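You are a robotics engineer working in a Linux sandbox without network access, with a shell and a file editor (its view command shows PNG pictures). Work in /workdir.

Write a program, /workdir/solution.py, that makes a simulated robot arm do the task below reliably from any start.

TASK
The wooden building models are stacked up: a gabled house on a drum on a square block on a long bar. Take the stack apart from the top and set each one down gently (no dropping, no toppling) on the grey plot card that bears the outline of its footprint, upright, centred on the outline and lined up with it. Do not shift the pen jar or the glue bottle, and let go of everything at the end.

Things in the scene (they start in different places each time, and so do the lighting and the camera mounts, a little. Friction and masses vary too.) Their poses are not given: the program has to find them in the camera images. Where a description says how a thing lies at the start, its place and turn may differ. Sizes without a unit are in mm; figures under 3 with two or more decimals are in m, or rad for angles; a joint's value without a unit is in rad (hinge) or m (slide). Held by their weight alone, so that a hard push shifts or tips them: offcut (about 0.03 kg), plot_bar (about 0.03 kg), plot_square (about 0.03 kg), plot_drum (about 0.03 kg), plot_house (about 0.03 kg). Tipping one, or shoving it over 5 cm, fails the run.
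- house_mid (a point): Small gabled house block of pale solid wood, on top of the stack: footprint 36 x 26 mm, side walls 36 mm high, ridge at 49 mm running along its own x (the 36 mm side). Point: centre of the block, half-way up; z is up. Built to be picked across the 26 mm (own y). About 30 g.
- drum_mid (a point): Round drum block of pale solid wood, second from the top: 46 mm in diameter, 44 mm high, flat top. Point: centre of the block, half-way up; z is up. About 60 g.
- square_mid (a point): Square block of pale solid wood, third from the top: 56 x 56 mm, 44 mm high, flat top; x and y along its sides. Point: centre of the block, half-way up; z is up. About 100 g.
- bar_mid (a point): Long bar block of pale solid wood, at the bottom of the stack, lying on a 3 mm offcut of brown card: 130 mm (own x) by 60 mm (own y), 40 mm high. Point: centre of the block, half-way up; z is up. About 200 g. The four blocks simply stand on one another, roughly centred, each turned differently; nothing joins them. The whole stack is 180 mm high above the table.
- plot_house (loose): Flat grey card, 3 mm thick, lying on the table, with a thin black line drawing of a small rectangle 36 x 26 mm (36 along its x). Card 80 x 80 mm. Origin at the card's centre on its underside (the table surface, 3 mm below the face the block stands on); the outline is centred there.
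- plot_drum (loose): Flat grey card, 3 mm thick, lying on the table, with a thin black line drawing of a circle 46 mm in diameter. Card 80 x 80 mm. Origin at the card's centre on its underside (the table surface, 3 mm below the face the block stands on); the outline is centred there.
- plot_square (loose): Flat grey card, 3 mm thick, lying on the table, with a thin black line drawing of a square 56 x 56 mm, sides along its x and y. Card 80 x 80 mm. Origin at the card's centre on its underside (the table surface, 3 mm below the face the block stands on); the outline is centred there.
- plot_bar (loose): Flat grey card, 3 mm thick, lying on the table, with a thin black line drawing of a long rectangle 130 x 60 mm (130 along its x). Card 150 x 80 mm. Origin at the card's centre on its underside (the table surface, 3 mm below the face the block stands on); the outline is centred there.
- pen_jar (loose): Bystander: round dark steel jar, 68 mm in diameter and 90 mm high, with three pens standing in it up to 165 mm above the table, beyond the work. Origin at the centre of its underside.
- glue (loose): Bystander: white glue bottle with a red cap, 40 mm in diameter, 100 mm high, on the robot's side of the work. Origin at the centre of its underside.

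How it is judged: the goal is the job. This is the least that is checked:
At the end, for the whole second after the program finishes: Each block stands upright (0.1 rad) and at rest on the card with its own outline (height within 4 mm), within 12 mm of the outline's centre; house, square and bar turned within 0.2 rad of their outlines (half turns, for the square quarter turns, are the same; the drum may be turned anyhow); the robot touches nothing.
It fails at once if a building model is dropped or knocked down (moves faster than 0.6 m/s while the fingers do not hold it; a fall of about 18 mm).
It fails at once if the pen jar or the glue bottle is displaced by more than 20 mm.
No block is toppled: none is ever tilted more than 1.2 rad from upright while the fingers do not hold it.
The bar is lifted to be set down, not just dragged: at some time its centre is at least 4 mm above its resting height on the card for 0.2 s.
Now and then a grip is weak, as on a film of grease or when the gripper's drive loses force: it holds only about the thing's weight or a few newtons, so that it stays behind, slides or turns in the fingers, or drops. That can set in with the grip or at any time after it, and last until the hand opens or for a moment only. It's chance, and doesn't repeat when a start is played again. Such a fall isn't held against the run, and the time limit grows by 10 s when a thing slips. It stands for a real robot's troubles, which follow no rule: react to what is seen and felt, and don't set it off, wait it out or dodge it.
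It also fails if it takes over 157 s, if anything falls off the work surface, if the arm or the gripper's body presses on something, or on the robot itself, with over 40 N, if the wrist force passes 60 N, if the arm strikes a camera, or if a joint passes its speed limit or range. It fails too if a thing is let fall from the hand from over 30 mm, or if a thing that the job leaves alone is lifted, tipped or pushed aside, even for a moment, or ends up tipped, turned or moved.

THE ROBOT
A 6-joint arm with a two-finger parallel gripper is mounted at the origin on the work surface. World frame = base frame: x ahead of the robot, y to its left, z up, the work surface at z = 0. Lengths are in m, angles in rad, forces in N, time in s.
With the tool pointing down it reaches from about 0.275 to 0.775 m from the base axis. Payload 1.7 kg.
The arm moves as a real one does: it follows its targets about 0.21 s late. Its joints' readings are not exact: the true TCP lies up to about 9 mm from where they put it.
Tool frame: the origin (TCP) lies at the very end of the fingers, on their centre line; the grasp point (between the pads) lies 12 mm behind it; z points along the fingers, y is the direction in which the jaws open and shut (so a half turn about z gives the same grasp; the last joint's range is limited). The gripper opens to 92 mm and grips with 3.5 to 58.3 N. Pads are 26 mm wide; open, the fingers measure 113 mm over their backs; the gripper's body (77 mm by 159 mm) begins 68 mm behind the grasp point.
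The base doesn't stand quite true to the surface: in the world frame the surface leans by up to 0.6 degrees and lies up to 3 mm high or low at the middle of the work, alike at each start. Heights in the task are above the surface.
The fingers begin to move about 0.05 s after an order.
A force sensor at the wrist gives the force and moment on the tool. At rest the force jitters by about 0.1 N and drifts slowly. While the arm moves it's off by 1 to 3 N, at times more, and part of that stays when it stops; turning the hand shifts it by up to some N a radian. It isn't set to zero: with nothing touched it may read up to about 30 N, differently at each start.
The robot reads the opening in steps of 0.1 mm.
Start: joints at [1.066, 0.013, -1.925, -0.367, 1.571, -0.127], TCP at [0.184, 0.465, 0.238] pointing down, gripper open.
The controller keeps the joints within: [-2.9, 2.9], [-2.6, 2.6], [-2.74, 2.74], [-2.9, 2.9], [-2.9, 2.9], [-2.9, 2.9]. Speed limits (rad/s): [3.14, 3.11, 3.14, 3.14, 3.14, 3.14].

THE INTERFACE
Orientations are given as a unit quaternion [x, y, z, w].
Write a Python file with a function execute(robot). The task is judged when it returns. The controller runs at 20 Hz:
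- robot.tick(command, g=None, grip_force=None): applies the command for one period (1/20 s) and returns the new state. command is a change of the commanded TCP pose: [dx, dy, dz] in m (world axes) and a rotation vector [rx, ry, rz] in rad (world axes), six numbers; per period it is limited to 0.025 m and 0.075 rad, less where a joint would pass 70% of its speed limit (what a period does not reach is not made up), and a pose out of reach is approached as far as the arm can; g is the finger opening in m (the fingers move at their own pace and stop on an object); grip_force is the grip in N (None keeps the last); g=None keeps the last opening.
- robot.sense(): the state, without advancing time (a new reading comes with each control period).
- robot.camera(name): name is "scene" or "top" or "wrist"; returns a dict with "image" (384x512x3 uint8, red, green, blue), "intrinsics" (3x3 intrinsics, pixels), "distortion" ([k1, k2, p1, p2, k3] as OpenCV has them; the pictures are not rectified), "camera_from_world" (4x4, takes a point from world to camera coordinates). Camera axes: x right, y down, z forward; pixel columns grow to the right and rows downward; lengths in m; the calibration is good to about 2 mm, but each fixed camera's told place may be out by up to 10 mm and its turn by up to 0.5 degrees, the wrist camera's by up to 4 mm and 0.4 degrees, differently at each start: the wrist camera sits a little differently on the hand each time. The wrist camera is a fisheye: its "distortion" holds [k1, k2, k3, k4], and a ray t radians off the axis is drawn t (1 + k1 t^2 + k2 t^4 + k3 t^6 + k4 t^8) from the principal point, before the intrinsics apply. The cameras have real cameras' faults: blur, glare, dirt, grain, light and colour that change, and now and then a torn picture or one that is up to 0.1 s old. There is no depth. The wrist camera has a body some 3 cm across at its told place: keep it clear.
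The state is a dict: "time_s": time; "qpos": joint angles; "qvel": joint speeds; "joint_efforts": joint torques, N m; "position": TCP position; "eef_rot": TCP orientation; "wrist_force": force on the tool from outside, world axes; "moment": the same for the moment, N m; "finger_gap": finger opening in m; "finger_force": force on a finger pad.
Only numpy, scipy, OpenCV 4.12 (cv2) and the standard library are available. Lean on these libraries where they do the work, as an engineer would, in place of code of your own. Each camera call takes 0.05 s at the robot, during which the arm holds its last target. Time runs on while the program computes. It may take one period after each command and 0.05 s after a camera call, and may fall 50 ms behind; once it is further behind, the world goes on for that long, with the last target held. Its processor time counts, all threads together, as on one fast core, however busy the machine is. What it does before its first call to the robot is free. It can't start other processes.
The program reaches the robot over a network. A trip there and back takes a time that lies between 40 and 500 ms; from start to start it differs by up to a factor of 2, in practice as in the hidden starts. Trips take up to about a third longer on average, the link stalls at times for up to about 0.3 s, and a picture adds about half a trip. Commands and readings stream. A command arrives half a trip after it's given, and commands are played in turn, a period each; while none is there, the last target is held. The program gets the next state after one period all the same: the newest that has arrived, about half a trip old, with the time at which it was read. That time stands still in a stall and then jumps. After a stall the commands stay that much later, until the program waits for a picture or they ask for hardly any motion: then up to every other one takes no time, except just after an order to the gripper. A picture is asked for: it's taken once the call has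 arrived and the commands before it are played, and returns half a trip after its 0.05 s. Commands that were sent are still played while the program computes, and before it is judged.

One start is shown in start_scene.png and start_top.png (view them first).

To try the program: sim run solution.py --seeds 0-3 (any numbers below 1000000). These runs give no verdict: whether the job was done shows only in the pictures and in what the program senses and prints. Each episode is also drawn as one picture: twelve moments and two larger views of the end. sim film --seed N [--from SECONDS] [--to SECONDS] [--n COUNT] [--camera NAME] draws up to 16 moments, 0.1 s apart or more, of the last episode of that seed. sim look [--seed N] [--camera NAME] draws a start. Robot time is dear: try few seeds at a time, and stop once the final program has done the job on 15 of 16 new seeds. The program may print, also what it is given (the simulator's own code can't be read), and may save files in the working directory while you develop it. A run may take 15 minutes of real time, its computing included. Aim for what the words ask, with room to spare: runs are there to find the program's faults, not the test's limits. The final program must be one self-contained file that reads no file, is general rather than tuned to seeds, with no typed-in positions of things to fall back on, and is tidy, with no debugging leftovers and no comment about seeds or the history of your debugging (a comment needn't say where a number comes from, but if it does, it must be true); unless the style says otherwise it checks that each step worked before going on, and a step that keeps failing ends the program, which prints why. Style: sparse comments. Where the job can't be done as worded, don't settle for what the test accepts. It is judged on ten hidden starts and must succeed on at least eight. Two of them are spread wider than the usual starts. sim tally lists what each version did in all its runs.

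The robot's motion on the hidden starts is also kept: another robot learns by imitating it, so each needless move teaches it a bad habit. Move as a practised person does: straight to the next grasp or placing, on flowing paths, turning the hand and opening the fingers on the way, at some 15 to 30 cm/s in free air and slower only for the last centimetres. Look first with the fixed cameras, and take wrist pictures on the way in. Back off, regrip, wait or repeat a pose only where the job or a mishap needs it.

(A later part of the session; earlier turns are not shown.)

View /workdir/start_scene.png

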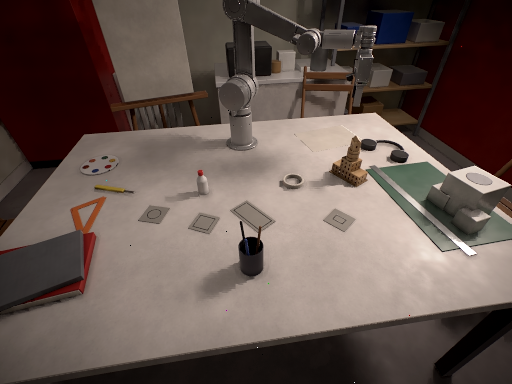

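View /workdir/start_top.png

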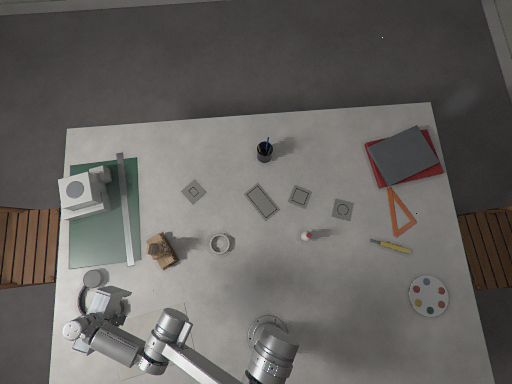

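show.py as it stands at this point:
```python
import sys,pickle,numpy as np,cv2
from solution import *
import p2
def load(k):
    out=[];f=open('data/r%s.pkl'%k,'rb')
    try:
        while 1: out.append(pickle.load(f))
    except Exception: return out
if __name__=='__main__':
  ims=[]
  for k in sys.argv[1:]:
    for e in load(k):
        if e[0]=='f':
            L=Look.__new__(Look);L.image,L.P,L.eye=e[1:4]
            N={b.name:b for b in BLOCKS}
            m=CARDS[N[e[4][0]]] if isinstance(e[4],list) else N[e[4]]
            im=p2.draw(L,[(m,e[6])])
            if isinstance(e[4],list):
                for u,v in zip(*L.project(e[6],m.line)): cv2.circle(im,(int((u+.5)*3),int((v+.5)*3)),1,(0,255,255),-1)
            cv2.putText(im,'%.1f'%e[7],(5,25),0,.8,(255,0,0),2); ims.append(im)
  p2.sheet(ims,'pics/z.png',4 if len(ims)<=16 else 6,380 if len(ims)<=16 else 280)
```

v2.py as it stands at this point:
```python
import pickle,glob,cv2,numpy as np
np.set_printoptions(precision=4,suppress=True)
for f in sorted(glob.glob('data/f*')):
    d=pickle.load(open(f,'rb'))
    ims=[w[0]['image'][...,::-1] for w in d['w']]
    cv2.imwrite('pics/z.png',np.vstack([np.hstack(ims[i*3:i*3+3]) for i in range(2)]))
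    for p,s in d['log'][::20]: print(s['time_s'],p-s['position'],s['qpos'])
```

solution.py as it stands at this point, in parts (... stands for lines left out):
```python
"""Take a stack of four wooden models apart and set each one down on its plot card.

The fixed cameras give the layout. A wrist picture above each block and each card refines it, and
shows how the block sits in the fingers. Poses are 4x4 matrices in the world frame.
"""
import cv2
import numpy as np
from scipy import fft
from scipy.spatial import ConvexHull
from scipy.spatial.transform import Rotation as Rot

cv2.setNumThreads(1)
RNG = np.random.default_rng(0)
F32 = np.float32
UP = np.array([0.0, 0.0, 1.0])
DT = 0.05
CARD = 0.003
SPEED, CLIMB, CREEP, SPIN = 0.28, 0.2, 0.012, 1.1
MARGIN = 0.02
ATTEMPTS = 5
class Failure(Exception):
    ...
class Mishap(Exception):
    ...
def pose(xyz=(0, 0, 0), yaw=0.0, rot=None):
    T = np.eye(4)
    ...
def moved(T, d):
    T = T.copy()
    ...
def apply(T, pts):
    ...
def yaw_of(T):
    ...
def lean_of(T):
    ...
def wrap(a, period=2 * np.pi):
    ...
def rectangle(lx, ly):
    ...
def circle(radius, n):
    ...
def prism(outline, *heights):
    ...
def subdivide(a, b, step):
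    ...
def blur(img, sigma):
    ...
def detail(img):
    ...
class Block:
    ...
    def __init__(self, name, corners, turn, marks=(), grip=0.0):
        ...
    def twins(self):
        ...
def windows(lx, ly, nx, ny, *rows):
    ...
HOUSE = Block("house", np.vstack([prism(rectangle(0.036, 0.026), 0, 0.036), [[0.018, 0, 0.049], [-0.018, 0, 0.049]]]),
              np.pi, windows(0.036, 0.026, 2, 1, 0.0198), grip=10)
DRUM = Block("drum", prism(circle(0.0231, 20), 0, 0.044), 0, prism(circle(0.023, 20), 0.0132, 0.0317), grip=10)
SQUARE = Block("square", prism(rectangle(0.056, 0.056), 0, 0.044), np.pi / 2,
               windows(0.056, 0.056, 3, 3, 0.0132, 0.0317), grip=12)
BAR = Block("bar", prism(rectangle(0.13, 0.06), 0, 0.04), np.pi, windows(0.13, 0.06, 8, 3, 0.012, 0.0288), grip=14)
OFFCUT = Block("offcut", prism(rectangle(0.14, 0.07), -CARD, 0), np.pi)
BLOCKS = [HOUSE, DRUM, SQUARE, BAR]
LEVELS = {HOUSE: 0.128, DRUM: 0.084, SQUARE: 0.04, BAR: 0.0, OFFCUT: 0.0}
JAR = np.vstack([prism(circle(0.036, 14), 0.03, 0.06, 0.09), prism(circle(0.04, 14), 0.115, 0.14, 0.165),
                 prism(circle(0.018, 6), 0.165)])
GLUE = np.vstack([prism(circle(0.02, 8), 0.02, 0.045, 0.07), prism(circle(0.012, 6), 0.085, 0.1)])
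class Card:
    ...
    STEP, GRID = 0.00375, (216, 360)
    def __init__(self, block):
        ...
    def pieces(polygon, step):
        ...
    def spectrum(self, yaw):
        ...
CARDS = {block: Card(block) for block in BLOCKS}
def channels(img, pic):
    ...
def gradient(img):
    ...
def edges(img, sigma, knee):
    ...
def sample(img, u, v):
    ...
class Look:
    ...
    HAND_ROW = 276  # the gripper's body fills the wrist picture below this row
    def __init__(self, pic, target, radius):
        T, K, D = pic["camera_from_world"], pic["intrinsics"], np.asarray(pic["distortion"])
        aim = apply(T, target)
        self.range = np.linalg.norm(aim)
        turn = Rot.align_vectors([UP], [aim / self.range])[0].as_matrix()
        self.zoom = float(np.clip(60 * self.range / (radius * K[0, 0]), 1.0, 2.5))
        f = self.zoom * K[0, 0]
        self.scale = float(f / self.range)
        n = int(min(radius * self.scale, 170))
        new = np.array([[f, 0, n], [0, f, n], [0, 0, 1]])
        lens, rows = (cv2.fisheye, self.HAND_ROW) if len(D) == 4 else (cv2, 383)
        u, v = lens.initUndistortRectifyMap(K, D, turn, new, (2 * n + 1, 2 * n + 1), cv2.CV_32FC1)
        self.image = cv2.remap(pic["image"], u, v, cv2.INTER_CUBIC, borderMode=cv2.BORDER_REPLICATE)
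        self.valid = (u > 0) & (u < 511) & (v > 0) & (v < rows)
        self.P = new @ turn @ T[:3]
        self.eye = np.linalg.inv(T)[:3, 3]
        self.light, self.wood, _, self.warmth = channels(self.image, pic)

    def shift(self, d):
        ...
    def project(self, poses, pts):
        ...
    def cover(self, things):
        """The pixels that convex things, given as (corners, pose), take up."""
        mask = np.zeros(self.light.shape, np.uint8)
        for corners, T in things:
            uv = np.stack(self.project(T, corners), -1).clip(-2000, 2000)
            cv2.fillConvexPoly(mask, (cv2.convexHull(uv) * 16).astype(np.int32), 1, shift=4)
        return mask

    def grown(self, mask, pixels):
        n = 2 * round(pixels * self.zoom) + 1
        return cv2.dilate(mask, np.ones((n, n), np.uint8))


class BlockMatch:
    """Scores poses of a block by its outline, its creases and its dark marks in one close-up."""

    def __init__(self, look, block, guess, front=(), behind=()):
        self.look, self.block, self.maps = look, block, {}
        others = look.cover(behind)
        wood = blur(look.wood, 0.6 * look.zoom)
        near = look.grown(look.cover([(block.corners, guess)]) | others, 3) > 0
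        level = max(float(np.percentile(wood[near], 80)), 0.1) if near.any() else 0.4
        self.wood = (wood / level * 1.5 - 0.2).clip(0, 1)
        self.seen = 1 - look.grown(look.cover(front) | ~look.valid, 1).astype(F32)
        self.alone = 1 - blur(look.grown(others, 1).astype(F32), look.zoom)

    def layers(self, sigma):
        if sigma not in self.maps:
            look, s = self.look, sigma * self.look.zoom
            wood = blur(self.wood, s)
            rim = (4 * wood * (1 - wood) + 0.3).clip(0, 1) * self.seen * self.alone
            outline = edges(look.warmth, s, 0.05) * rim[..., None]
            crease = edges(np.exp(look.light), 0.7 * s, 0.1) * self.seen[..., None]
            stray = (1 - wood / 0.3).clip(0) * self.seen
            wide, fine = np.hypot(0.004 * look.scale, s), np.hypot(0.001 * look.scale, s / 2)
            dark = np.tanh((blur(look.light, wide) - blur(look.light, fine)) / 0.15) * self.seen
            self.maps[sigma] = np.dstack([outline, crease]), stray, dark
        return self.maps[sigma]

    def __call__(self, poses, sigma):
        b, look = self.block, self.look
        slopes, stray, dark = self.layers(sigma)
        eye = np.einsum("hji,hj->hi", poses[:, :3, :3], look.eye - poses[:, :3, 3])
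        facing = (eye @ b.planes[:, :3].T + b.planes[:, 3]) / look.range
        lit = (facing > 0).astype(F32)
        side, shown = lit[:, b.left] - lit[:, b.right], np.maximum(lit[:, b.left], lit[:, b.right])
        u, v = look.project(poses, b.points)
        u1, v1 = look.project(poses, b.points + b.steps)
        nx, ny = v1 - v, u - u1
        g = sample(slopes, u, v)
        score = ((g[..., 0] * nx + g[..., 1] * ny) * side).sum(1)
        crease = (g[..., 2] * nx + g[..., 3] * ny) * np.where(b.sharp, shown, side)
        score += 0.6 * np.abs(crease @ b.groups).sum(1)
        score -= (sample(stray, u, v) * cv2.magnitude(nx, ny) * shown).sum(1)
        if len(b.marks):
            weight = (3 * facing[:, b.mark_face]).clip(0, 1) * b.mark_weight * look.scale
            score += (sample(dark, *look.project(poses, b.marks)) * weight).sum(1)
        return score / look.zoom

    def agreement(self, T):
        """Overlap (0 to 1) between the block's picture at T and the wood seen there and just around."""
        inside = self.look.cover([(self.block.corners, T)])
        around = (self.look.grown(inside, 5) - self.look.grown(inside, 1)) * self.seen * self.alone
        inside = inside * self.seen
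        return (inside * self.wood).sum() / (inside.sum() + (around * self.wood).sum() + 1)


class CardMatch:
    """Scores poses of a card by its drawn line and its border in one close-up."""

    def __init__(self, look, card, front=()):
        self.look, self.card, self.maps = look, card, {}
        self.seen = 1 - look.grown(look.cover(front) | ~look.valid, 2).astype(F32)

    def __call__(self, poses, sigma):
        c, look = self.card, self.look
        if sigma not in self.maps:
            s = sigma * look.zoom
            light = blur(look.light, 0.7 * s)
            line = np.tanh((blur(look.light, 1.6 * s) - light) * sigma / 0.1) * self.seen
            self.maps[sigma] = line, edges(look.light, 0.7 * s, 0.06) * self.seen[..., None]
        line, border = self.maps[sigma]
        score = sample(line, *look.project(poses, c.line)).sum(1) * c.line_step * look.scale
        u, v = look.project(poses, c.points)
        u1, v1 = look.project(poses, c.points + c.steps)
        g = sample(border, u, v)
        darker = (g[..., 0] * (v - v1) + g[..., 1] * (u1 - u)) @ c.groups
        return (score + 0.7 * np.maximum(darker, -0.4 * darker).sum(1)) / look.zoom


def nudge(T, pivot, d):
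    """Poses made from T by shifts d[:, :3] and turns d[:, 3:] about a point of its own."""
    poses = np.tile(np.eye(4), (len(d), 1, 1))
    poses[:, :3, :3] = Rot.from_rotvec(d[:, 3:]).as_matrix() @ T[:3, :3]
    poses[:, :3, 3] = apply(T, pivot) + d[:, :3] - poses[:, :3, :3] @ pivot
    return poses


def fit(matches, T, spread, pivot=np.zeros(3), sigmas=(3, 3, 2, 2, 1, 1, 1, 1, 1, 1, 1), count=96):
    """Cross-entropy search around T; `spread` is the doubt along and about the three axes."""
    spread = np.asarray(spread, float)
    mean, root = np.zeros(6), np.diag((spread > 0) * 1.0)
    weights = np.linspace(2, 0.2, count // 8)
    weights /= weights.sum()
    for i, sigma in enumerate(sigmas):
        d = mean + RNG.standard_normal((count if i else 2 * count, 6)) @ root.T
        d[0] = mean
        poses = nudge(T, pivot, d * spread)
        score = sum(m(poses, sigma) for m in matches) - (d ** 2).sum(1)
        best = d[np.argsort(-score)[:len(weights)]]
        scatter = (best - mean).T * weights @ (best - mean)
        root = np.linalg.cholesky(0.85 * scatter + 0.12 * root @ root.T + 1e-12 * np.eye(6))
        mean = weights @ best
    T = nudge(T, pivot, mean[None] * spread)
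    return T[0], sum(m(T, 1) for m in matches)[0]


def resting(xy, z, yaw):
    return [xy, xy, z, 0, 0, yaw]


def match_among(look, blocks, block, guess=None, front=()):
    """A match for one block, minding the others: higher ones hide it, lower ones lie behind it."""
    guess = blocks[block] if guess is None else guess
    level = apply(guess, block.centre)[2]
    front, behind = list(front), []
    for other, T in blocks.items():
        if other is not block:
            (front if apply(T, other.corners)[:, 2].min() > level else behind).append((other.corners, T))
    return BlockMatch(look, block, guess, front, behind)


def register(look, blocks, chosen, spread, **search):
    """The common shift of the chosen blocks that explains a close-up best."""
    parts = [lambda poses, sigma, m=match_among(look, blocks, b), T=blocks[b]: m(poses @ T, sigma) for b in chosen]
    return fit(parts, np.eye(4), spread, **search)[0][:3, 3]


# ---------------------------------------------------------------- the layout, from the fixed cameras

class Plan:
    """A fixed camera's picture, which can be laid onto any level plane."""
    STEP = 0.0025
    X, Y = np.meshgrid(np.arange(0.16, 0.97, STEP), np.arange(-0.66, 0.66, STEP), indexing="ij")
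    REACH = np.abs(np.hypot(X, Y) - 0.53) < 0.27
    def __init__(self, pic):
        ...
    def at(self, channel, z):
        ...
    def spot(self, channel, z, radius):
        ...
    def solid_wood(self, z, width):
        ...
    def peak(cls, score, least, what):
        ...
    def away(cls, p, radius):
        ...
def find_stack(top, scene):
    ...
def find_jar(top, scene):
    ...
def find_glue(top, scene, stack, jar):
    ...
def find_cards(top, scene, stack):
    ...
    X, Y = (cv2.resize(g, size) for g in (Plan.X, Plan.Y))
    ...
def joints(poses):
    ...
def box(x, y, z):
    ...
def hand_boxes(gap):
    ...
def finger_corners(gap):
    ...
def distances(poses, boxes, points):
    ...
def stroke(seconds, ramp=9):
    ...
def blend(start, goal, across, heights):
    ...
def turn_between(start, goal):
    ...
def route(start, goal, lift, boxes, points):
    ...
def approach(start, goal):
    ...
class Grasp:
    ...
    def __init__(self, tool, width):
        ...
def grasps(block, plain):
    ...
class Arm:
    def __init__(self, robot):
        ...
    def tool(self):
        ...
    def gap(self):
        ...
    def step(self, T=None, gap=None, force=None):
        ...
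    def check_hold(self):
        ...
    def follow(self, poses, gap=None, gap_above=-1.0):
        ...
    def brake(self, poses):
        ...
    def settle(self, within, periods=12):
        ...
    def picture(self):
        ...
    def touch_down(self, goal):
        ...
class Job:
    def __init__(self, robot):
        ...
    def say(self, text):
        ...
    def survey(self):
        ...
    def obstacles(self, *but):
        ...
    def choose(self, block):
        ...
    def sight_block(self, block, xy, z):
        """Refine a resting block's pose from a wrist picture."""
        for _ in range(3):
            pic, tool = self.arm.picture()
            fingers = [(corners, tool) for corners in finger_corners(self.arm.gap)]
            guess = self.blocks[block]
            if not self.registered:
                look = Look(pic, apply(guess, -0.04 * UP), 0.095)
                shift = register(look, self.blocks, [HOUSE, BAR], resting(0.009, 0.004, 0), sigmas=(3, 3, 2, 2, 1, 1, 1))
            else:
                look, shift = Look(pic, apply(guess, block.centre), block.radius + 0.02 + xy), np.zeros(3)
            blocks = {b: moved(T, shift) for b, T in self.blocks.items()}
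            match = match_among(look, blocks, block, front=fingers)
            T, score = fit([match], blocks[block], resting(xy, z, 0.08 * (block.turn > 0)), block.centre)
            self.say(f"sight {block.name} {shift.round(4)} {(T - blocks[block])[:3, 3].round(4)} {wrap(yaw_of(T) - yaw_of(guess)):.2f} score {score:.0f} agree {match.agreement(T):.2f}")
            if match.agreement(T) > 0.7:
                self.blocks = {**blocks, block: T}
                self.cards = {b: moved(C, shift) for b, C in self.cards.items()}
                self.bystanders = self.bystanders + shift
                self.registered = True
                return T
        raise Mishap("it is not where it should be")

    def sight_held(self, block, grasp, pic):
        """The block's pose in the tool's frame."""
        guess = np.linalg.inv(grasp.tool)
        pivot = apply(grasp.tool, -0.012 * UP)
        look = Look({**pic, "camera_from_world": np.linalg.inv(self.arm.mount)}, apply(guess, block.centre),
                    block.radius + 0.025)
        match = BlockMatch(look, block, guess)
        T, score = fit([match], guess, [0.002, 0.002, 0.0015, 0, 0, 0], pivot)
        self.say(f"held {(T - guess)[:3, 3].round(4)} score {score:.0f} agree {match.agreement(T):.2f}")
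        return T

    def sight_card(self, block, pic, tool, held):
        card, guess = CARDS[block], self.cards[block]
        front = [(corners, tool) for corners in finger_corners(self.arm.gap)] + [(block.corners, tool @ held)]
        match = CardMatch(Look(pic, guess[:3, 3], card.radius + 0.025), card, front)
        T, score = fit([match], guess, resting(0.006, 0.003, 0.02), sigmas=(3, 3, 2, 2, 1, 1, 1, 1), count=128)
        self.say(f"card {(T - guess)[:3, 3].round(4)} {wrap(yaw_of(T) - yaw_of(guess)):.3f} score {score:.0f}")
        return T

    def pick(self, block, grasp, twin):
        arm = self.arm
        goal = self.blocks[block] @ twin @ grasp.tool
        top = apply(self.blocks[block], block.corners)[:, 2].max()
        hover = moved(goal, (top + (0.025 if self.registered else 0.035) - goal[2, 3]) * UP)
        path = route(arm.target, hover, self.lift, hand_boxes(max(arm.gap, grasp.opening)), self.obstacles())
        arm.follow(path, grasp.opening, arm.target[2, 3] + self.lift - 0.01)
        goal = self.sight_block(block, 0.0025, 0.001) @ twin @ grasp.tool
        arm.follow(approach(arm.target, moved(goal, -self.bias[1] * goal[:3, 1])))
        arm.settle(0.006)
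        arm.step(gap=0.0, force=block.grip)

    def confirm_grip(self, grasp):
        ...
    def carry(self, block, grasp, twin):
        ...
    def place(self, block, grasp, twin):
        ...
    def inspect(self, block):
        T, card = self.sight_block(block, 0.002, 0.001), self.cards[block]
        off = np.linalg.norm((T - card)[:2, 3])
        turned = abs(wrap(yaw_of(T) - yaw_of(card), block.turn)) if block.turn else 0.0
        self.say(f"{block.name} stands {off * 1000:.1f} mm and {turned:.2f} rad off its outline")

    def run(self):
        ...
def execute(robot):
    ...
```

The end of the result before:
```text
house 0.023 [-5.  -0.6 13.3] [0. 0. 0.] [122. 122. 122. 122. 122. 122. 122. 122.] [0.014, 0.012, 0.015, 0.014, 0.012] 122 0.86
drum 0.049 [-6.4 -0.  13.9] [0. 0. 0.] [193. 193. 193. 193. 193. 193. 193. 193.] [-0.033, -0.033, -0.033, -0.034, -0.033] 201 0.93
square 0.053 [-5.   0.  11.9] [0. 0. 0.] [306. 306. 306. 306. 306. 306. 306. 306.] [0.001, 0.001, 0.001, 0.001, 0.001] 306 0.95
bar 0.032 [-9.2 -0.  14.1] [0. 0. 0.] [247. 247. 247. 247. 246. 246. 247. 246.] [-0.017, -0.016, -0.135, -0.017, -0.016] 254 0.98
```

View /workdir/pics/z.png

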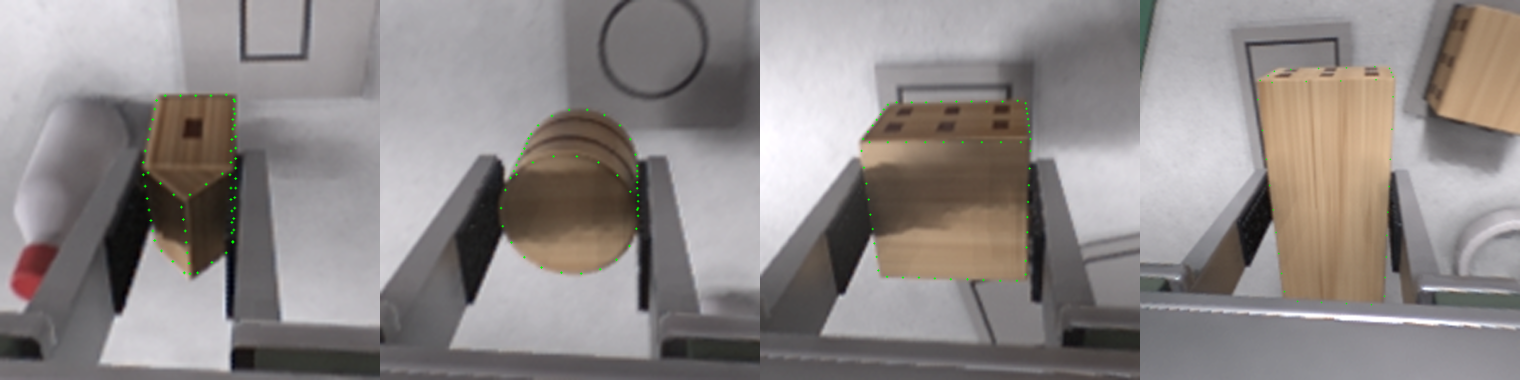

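```bash
cd /workdir; python3 - <<'E'
s=open('solution.py').read()
s=s.replace("resting(0.009, 0.004, 0), sigmas=(3, 3, 2, 2, 1, 1, 1))","resting(0.009, 0.005, 0), sigmas=(3, 3, 2, 2, 2, 1, 1, 1))")
s=s.replace("[0.002, 0.002, 0.0015, 0, 0, 0]","[0.003, 0.002, 0.003, 0, 0, 0]")
s=s.replace("self.sight_block(block, 0.0025, 0.001)","self.sight_block(block, 0.004, 0.003)").replace("self.sight_block(block, 0.002, 0.001)","self.sight_block(block, 0.003, 0.002)")
s=s.replace("resting(0.006, 0.003, 0.02), sigmas=(3, 3, 2, 2, 1, 1, 1, 1), count=128","resting(0.006, 0.004, 0.02), count=128")
open('solution.py','w').write(s)
E
cat > t9.py <<'E'
import sys,time
from show import *
import solution
ims=[]
_f=solution.fit
def f(ms,T,*a,**k):
    o=_f(ms,T,*a,**k);m=ms[0]
    if hasattr(m,'look') and m.look.range<.5: ims.append(p2.draw(m.look,[(m.block if hasattr(m,'block') else m.card,o[0])]))
    return o
solution.fit=f
for k in sys.argv[1:]:
    P=[e for e in load(k) if e[0]=='p']
    class R:
        s=P[0][3]
        def sense(s): return s.s
        def camera(s,n):
            e=P.pop(0); assert e[1]==n; s.s=e[3]; return e[2]
    j=Job(R()); j.survey(); 
    for b in BLOCKS:
        g,a,c=j.choose(b); t=time.process_time()
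        j.sight_block(b,.004,.003); print(j.blocks[b][2,3]-LEVELS[b],time.process_time()-t)
        pic,tool=j.arm.picture(); h=j.sight_held(b,g,pic); j.cards[b]=j.sight_card(b,pic,tool,h)
        tw=min(b.twins(),key=lambda w:abs(wrap(yaw_of(j.cards[b]@w)-yaw_of(tool@h))))
        j.blocks[b]=j.cards[b]@tw; j.arm.target=j.blocks[b]@np.linalg.inv(h); print('goal z',j.arm.target[2,3]); j.inspect(b)
p2.sheet(ims,'pics/z.png',4)
E
python3 t9.py 03029981
```

View /workdir/pics/z.png

```text
  3.0 s  sight house [0.0029 0.0142 0.0092] [-0.0024 -0.006  -0.0072] -0.05 score 82 agree 0.94
0.0050622206602279896 0.04905844199999998
  7.4 s  held [-0.0046 -0.0005  0.0125] score 120 agree 0.86
  7.4 s  card [ 0.0015 -0.0041 -0.0029] 0.009 score 162
goal z 0.034452506260938376
  9.5 s  sight house [0. 0. 0.] [-0.0027  0.003  -0.0089] -0.05 score 115 agree 0.86
  9.5 s  house stands 4.1 mm and 0.05 rad off its outline
 11.7 s  sight drum [0. 0. 0.] [-0.0041 -0.009  -0.008 ] 0.00 score 77 agree 0.96
0.004255214378919944 0.04542958100000005
 14.8 s  held [-0.0062  0.      0.0136] score 192 agree 0.93
 14.8 s  card [-0.0023 -0.0031 -0.0068] 0.009 score 167
goal z 0.03301944453393268
 16.5 s  sight drum [0. 0. 0.] [ 0.0003  0.0006 -0.0055] 0.00 score 159 agree 0.93
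 16.5 s  drum stands 0.6 mm and 0.00 rad off its outline
 18.5 s  sight square [0. 0. 0.] [-0.0034 -0.007  -0.0124] 0.02 score 136 agree 0.98
-0.00017027867562371263 0.0447524210000001
 21.4 s  held [-0.005   0.      0.0118] score 306 agree 0.95
 21.4 s  card [-0.0038 -0.0079 -0.0046] -0.003 score 78
goal z 0.03344217655660368
 23.0 s  sight square [0. 0. 0.] [ 0.0005  0.0016 -0.0071] 0.02 score 291 agree 0.96
 23.0 s  square stands 1.7 mm and 0.02 rad off its outline
 25.2 s  sight bar [0. 0. 0.] [-0.001  -0.0111 -0.0042] 0.06 score 144 agree 0.98
0.008037755797200674 0.03663041600000039
 28.3 s  held [-0.0091 -0.      0.0136] score 245 agree 0.97
 28.3 s  card [-0.0039 -0.0109 -0.0075] 0.001 score 126
goal z 0.032326530815176516
 29.3 s  sight bar [0. 0. 0.] [ 0.0014 -0.0001 -0.004 ] -0.02 score 260 agree 0.98
 29.3 s  bar stands 1.4 mm and 0.02 rad off its outline
```

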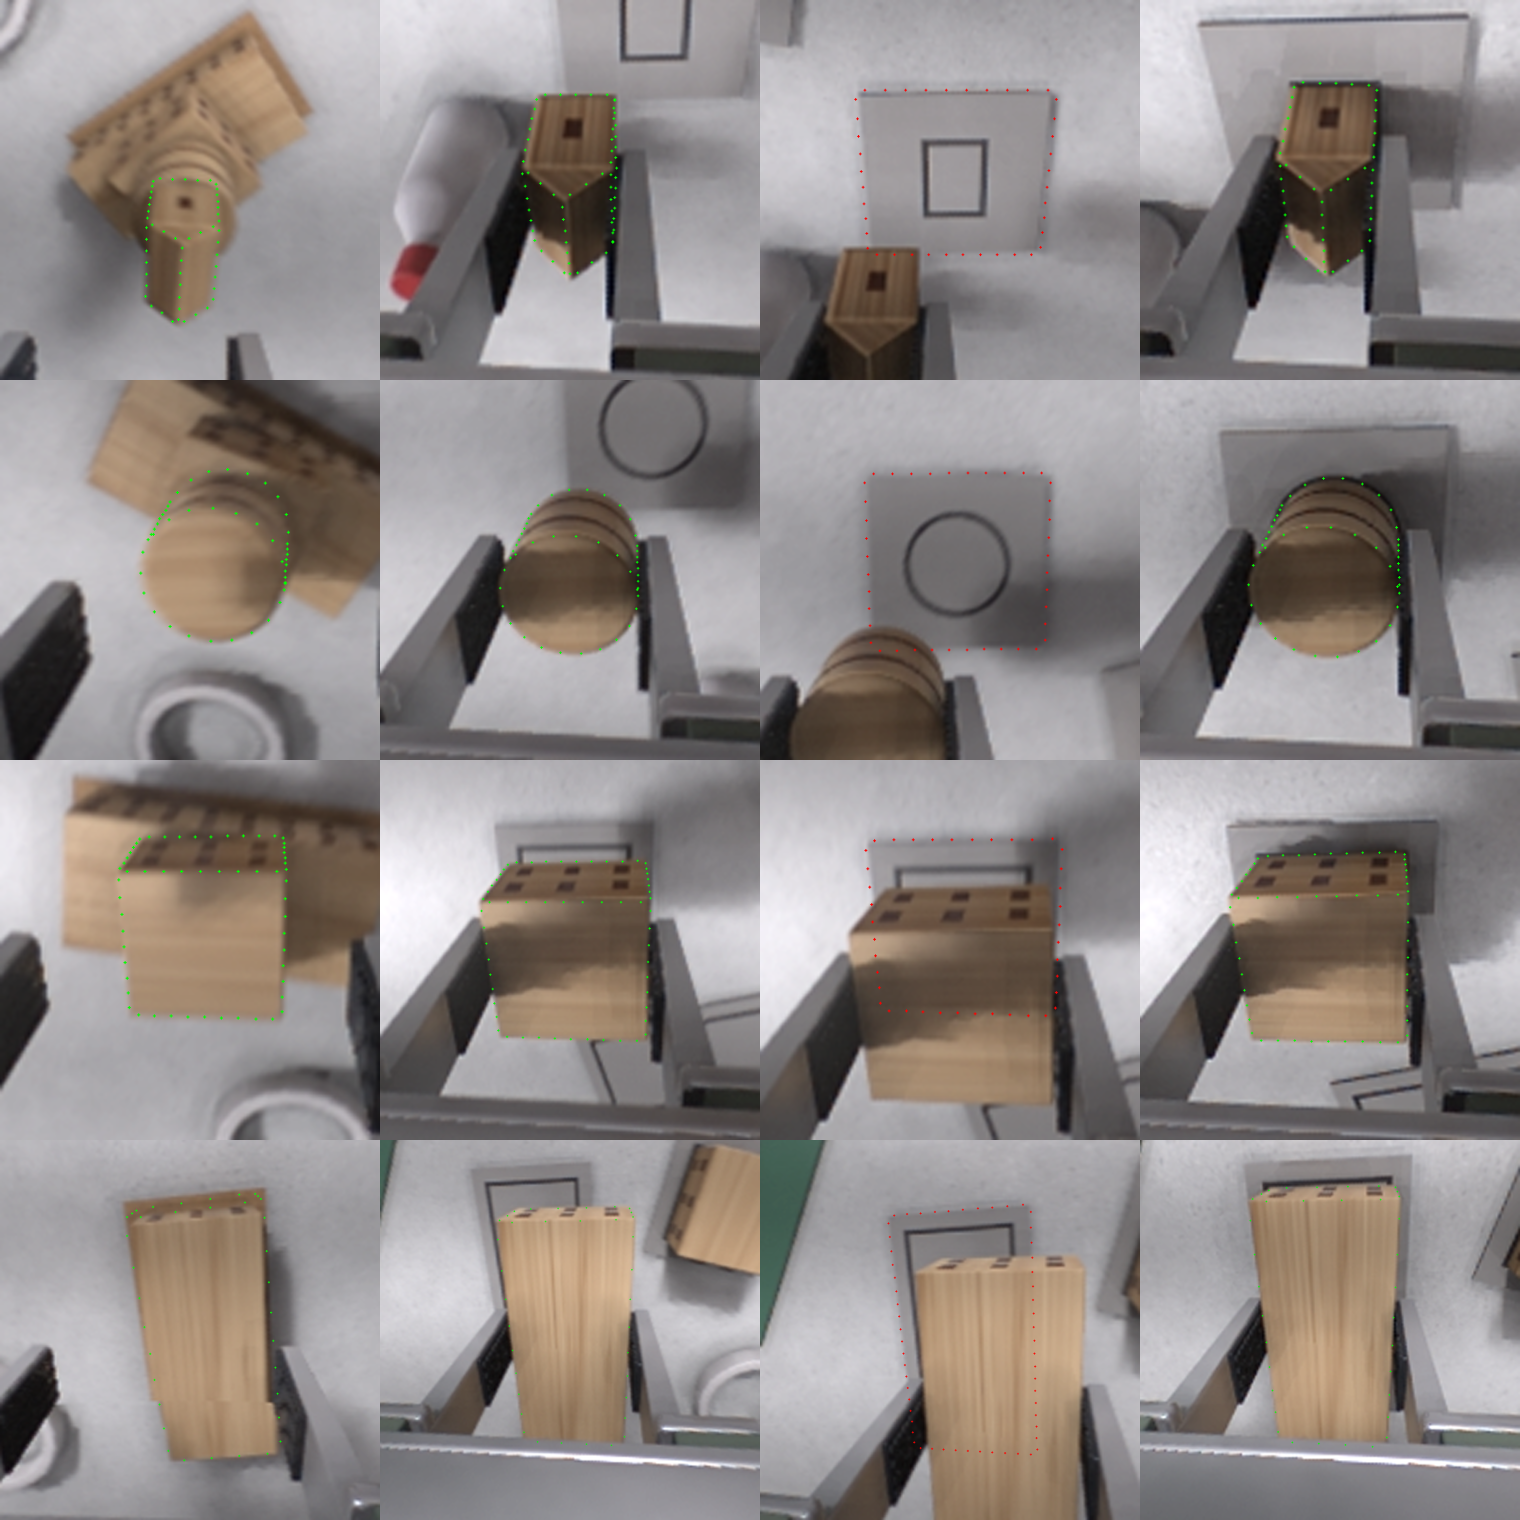

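```bash
cd /workdir; cat > t10.py <<'E'
from show import *
# radial profiles across line and border in rectified card pictures
import pickle
np.set_printoptions(precision=2,suppress=True,linewidth=200)
from scipy.signal import find_peaks
def prof(pic,b,T):
    L=Look(pic,T[:3,3],CARDS[b].radius+.025); T=fit([CardMatch(L,CARDS[b])],T,resting(.008,.004,.02))[0]
    o=[]
    for ax in (0,1):
        h=CARDS[b].border[0][ax]; xs=np.arange(-h-.008,h+.008,.0001); acc=0
        for t in np.linspace(-.003,.003,7)*(1 if b is DRUM else 3):
            P=np.zeros((len(xs),3));P[:,ax]=xs;P[:,1-ax]=t
            u,v=L.project(T,P); acc=acc+cv2.remap(np.exp(L.light),u[None],v[None],2)[0]
        from scipy.ndimage import gaussian_filter1d as gf
        a=gf(acc,5); g=gf(acc,6,order=1); n=len(xs)//2
        l=[xs[110:n][a[110:n].argmin()],xs[n:-110][a[n:-110].argmin()]]; e=[xs[50:110][g[50:110].argmin()],xs[-110:-50][g[-110:-50].argmax()]]
        o.append(((l[1]-l[0])*1e3,(e[1]-e[0])*1e3,(l[1]-l[0])/(e[1]-e[0])*2*h*1e3))
    print(b.name,round(L.range,2),np.array(o).ravel(),T[2,3].round(4))
for f,idx in [('f01472401',[(0,SQUARE),(3,BAR),(4,BAR),(5,BAR),(2,BAR),(2,SQUARE)]),('e02484872',[(1,DRUM),(2,DRUM),(8,BAR),(8,DRUM),(7,BAR),(6,HOUSE)])]:
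    d=pickle.load(open('data/%s.pkl'%f,'rb'));top,sc=Plan(d['top'][0]),Plan(d['scene'][0]); c=find_cards(top,sc,find_stack(top,sc)[BAR][:3,3])
    for i,b in idx: prof(d['w'][i][0],b,moved(c[b],[-.005,.005,0]))
N={b.name:b for b in BLOCKS}
for e in load('03029981'):
    if e[0]=='p': pic=e[2]
    if e[0]=='f' and isinstance(e[4],list) and e[4][0] in('house','drum'): prof(pic,N[e[4][0]],e[6])
E
python3 t10.py
```

```text
square 0.38 [55.7  82.2  54.21 55.8  79.9  55.87] 0.0035
bar 0.4 [129.7  149.1  130.48  59.5   81.    58.77] -0.0023
bar 0.38 [129.8  149.7  130.06  59.8   80.3   59.58] -0.0012
bar 0.41 [129.5  149.5  129.93  59.5   79.7   59.72] -0.0024
bar 0.47 [129.2  149.   130.07  59.1   81.    58.37] -0.0026
square 0.48 [55.1  81.1  54.35 55.3  79.   56.  ] 0.0032
drum 0.46 [45.   79.3  45.4  45.8  83.7  43.78] 0.0077
drum 0.46 [45.2  79.7  45.37 55.9  82.5  54.21] 0.0081
bar 0.42 [129.6  150.2  129.43  59.5   79.4   59.95] 0.0062
drum 0.44 [45.   79.7  45.17 45.1  79.7  45.27] 0.005
bar 0.48 [130.1  152.3  128.14  59.3   79.7   59.52] 0.0091
house 0.45 [35.3  79.   35.75 25.4  80.2  25.34] 0.0029
house 0.24 [35.4  79.3  35.71 25.2  80.7  24.98] 0.0081
drum 0.24 [45.   81.9  43.96 45.4  81.6  44.51] 0.004
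```

```bash
cd /workdir; python3 - <<'E'
s=open('solution.py').read()
a=s.index('    def grown(self'); b=s.index('def nudge')
s=s[:a]+'''    def grown(self, mask, pixels):
        n = 2 * round(pixels * self.zoom) + 1
        return cv2.dilate(mask, np.ones((n, n), np.uint8))

    def unit(self, poses, centre):
        """A factor that takes the apparent size out of scores, which would else favour near poses."""
        distance = np.linalg.norm(poses[:, :3, :3] @ centre + poses[:, :3, 3] - self.eye, axis=1)
        return distance / (self.range * self.zoom)

    @cached_property
    def wooden(self):
        """1 on wood and 0 elsewhere."""
        wood = blur(self.wood, 0.6 * self.zoom)
        level = max(float(np.percentile(wood[::3, ::3], 96)), 0.12)
        return (wood / level * 1.5 - 0.2).clip(0, 1)

    def features(self, sigma):
        """Maps of wood outlines and brightness edges, of bare background, and of dark marks."""
        if sigma not in self.maps:
            s = sigma * self.zoom
            wood = blur(self.wooden, s)
            outline = edges(self.warmth, s, 0.05) * (4 * wood * (1 - wood) + 0.3).clip(0, 1)[..., None]
            crease = edges(np.exp(self.light), 0.7 * s, 0.1)
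            wide, fine = np.hypot(0.004 * self.scale, s), np.hypot(0.001 * self.scale, s / 2)
            dark = np.tanh((blur(self.light, wide) - blur(self.light, fine)) / 0.25)
            self.maps[sigma] = np.dstack([outline, crease]), (1 - wood / 0.3).clip(0), dark
        return self.maps[sigma]


class BlockMatch:
    """Scores poses of a block by its outline, its creases and its dark marks in one close-up.

    `front` things hide it and `behind` things are wood around it. With `anchor`, the block's
    present pose, they are taken to move along with it.
    """

    def __init__(self, look, block, front=(), behind=(), anchor=None):
        self.look, self.block = look, block
        self.seen = 1 - look.grown(look.cover(front) | ~look.valid, 1).astype(F32)
        self.alone = self.seen * (1 - blur(look.grown(look.cover(behind), 1).astype(F32), look.zoom))
        self.masks = np.dstack([self.seen, self.alone])
        self.spots = np.vstack([block.points, block.marks])
        self.fixed = None if anchor is None else sample(self.masks, *look.project(anchor[None], self.spots))

    def __call__(self, poses, sigma):
        b, look, n = self.block, self.look, len(self.block.points)
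        slopes, bare, dark = look.features(sigma)
        eye = np.einsum("hji,hj->hi", poses[:, :3, :3], look.eye - poses[:, :3, 3])
        facing = (eye @ b.planes[:, :3].T + b.planes[:, 3]) / look.range
        lit = (facing > 0).astype(F32)
        side, shown = lit[:, b.left] - lit[:, b.right], np.maximum(lit[:, b.left], lit[:, b.right])
        us, vs = look.project(poses, self.spots)
        masks = sample(self.masks, us, vs) if self.fixed is None else self.fixed
        u, v, seen, alone = us[:, :n], vs[:, :n], masks[:, :n, 0], masks[:, :n, 1]
        u1, v1 = look.project(poses, b.points + b.steps)
        nx, ny = v1 - v, u - u1
        g = sample(slopes, u, v)
        score = ((g[..., 0] * nx + g[..., 1] * ny) * side * alone).sum(1)
        crease = (g[..., 2] * nx + g[..., 3] * ny) * np.where(b.sharp, shown, side) * seen
        score += 0.6 * np.abs(crease @ b.groups).sum(1)
        score -= (sample(bare, u, v) * cv2.magnitude(nx, ny) * shown * seen).sum(1)
        score = score * look.unit(poses, b.centre)
        if len(b.marks):
            weight = (3 * facing[:, b.mark_face]).clip(0, 1) * masks[:, n:, 0]
            score += (sample(dark, us[:, n:], vs[:, n:]) * weight).sum(1) * b.mark_weight * look.scale / look.zoom
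        return score

    def agreement(self, T):
        """Overlap (0 to 1) between the block's picture at T and the wood seen there and just around."""
        look = self.look
        inside = look.cover([(self.block.corners, T)])
        around = (look.grown(inside, 6) - look.grown(inside, 1)) * self.alone
        inside = inside * self.seen
        return (inside * (2 * look.wooden).clip(0, 1)).sum() / (inside.sum() + (around * look.wooden).sum() + 1)


class CardMatch:
    """Scores poses of a card by its drawn line and, less, by its border in one close-up."""

    def __init__(self, look, card, front=()):
        self.look, self.card, self.maps = look, card, {}
        self.seen = 1 - look.grown(look.cover(front) | ~look.valid, 2).astype(F32)

    def __call__(self, poses, sigma):
        c, look = self.card, self.look
        if sigma not in self.maps:
            s = sigma * look.zoom
            line = (blur(look.light, 1.6 * s) - blur(look.light, 0.7 * s)).clip(-0.02)
            peak = blur(cv2.dilate(line, np.ones((2 * round(s) + 1,) * 2, np.uint8)), s)
            self.maps[sigma] = (line / (peak + 0.04 / sigma) * self.seen,
                                edges(look.light, 0.7 * s, 0.06) * self.seen[..., None])
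        line, border = self.maps[sigma]
        score = sample(line, *look.project(poses, c.line)).sum(1) * c.line_step * look.scale / look.zoom
        u, v = look.project(poses, c.points)
        u1, v1 = look.project(poses, c.points + c.steps)
        g = sample(border, u, v)
        darker = (g[..., 0] * (v - v1) + g[..., 1] * (u1 - u)) @ c.groups
        return score + 0.25 * sigma * np.maximum(darker, -0.4 * darker).sum(1) * look.unit(poses, np.zeros(3))


'''+s[b:]
s=s.replace("import cv2\n","from functools import cached_property\n\nimport cv2\n",1)
s=s.replace("= channels(self.image, pic)\n","= channels(self.image, pic)\n        self.maps = {}\n")
a=s.index('def match_among'); b=s.index('# ---------------------------------------------------------------- the layout')
s=s[:a]+'''def match_among(look, blocks, block, front=(), rigid=False):
    """A match for one block, minding the others: higher ones hide it, lower ones lie behind it."""
    level = apply(blocks[block], block.centre)[2] * np.sign(LEVELS[block] + 1) if block is not OFFCUT else -1
    front, behind = list(front), []
    for other, T in blocks.items():
        if other is not block:
            (front if apply(T, other.corners)[:, 2].min() > level else behind).append((other.corners, T))
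    return BlockMatch(look, block, front, behind, blocks[block] if rigid else None)


def register(look, blocks, chosen, spread, front=(), **search):
    """The common shift of the chosen blocks that explains a close-up best."""
    parts = [lambda poses, sigma, m=match_among(look, blocks, b, front, True), T=blocks[b]: m(poses @ T, sigma)
             for b in chosen]
    return fit(parts, np.eye(4), spread, **search)[0][:3, 3]


'''.replace(" * np.sign(LEVELS[block] + 1) if"," if")+s[b:]
s=s.replace("BlockMatch(look, block, guess)","BlockMatch(look, block)")
a=s.index('            if not self.registered:\n'); b=s.index('            match = match_among(look, blocks, block, front=fingers)')
s=s[:a]+'''            pile = [b for b, T in self.blocks.items() if np.linalg.norm((T - guess)[:2, 3]) < 0.03]
            corners = np.vstack([apply(self.blocks[b], b.corners) for b in pile])
            look = Look(pic, apply(guess, block.centre), block.radius + 0.025 if len(pile) == 1 else 0.1)
            shift = register(look, self.blocks, pile, resting(0.008, 0.004, 0), fingers, sigmas=(3, 3, 2, 2, 2, 1, 1), count=64)
            blocks = {b: moved(T, shift) if b in pile else T for b, T in self.blocks.items()}
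            xy,z=.002,.0015
'''+s[b:]
s=s.replace('''                self.cards = {b: moved(C, shift) for b, C in self.cards.items()}
                self.bystanders = self.bystanders + shift
''','''                if not self.registered:
                    self.cards = {b: moved(C, shift) for b, C in self.cards.items()}
                    self.bystanders = self.bystanders + shift
''')
open('solution.py','w').write(s)
E
python3 t9.py 03029981
```

```text
  3.0 s  sight house [-0.0008  0.0056 -0.0013] [ 0.0001 -0.     -0.0002] -0.02 score 81 agree 0.98
0.001480314642149816 0.1615133369999997
  7.4 s  held [-0.0047 -0.0005  0.0127] score 128 agree 0.94
  7.4 s  card [0.0034 0.0057 0.0043] 0.001 score 97
goal z 0.031248180738047745
  9.5 s  sight house [-0.0019  0.0033 -0.0071] [-0.0001 -0.     -0.    ] -0.04 score 123 agree 0.95
  9.5 s  house stands 3.8 mm and 0.04 rad off its outline
 11.7 s  sight drum [-0.0015  0.0012 -0.0005] [ 0.0001  0.0002 -0.0002] 0.00 score 81 agree 0.99
0.0009175325535795281 0.23683201399999998
 14.8 s  held [-0.0064  0.      0.0138] score 196 agree 0.98
 14.8 s  card [0.0008 0.0063 0.0014] -0.004 score 105
goal z 0.03088793034919932
 16.5 s  sight drum [ 0.0004  0.0003 -0.0042] [-0.0004  0.0005 -0.0005] 0.00 score 158 agree 0.98
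 16.5 s  drum stands 0.7 mm and 0.00 rad off its outline
 18.5 s  sight square [ 0.0007  0.0024 -0.0056] [ 0.0013 -0.0007  0.0009] 0.03 score 138 agree 1.00
-0.003623066277988987 0.1322202499999996
 21.4 s  held [-0.0051  0.      0.0121] score 308 agree 0.99
 21.4 s  card [-0.0005  0.0022  0.0002] 0.004 score 46
goal z 0.027988179395709824
 23.0 s  sight square [ 0.0006  0.0002 -0.0018] [-0.0001 -0.0002  0.0002] 0.01 score 273 agree 0.99
 23.0 s  square stands 0.5 mm and 0.01 rad off its outline
 25.2 s  sight bar [ 0.0006 -0.0035  0.0081] [0.0013 0.     0.0015] 0.01 score 140 agree 0.97
0.005149214326946275 0.10934453899999941
 28.3 s  held [-0.0094 -0.      0.0142] score 261 agree 0.99
 28.3 s  card [-0.001  -0.0024  0.0011] -0.003 score 78
goal z 0.03100190173402364
 29.3 s  sight bar [ 0.002  -0.0012 -0.0025] [0.0001 0.0007 0.    ] -0.02 score 262 agree 0.99
 29.3 s  bar stands 2.1 mm and 0.02 rad off its outline
```

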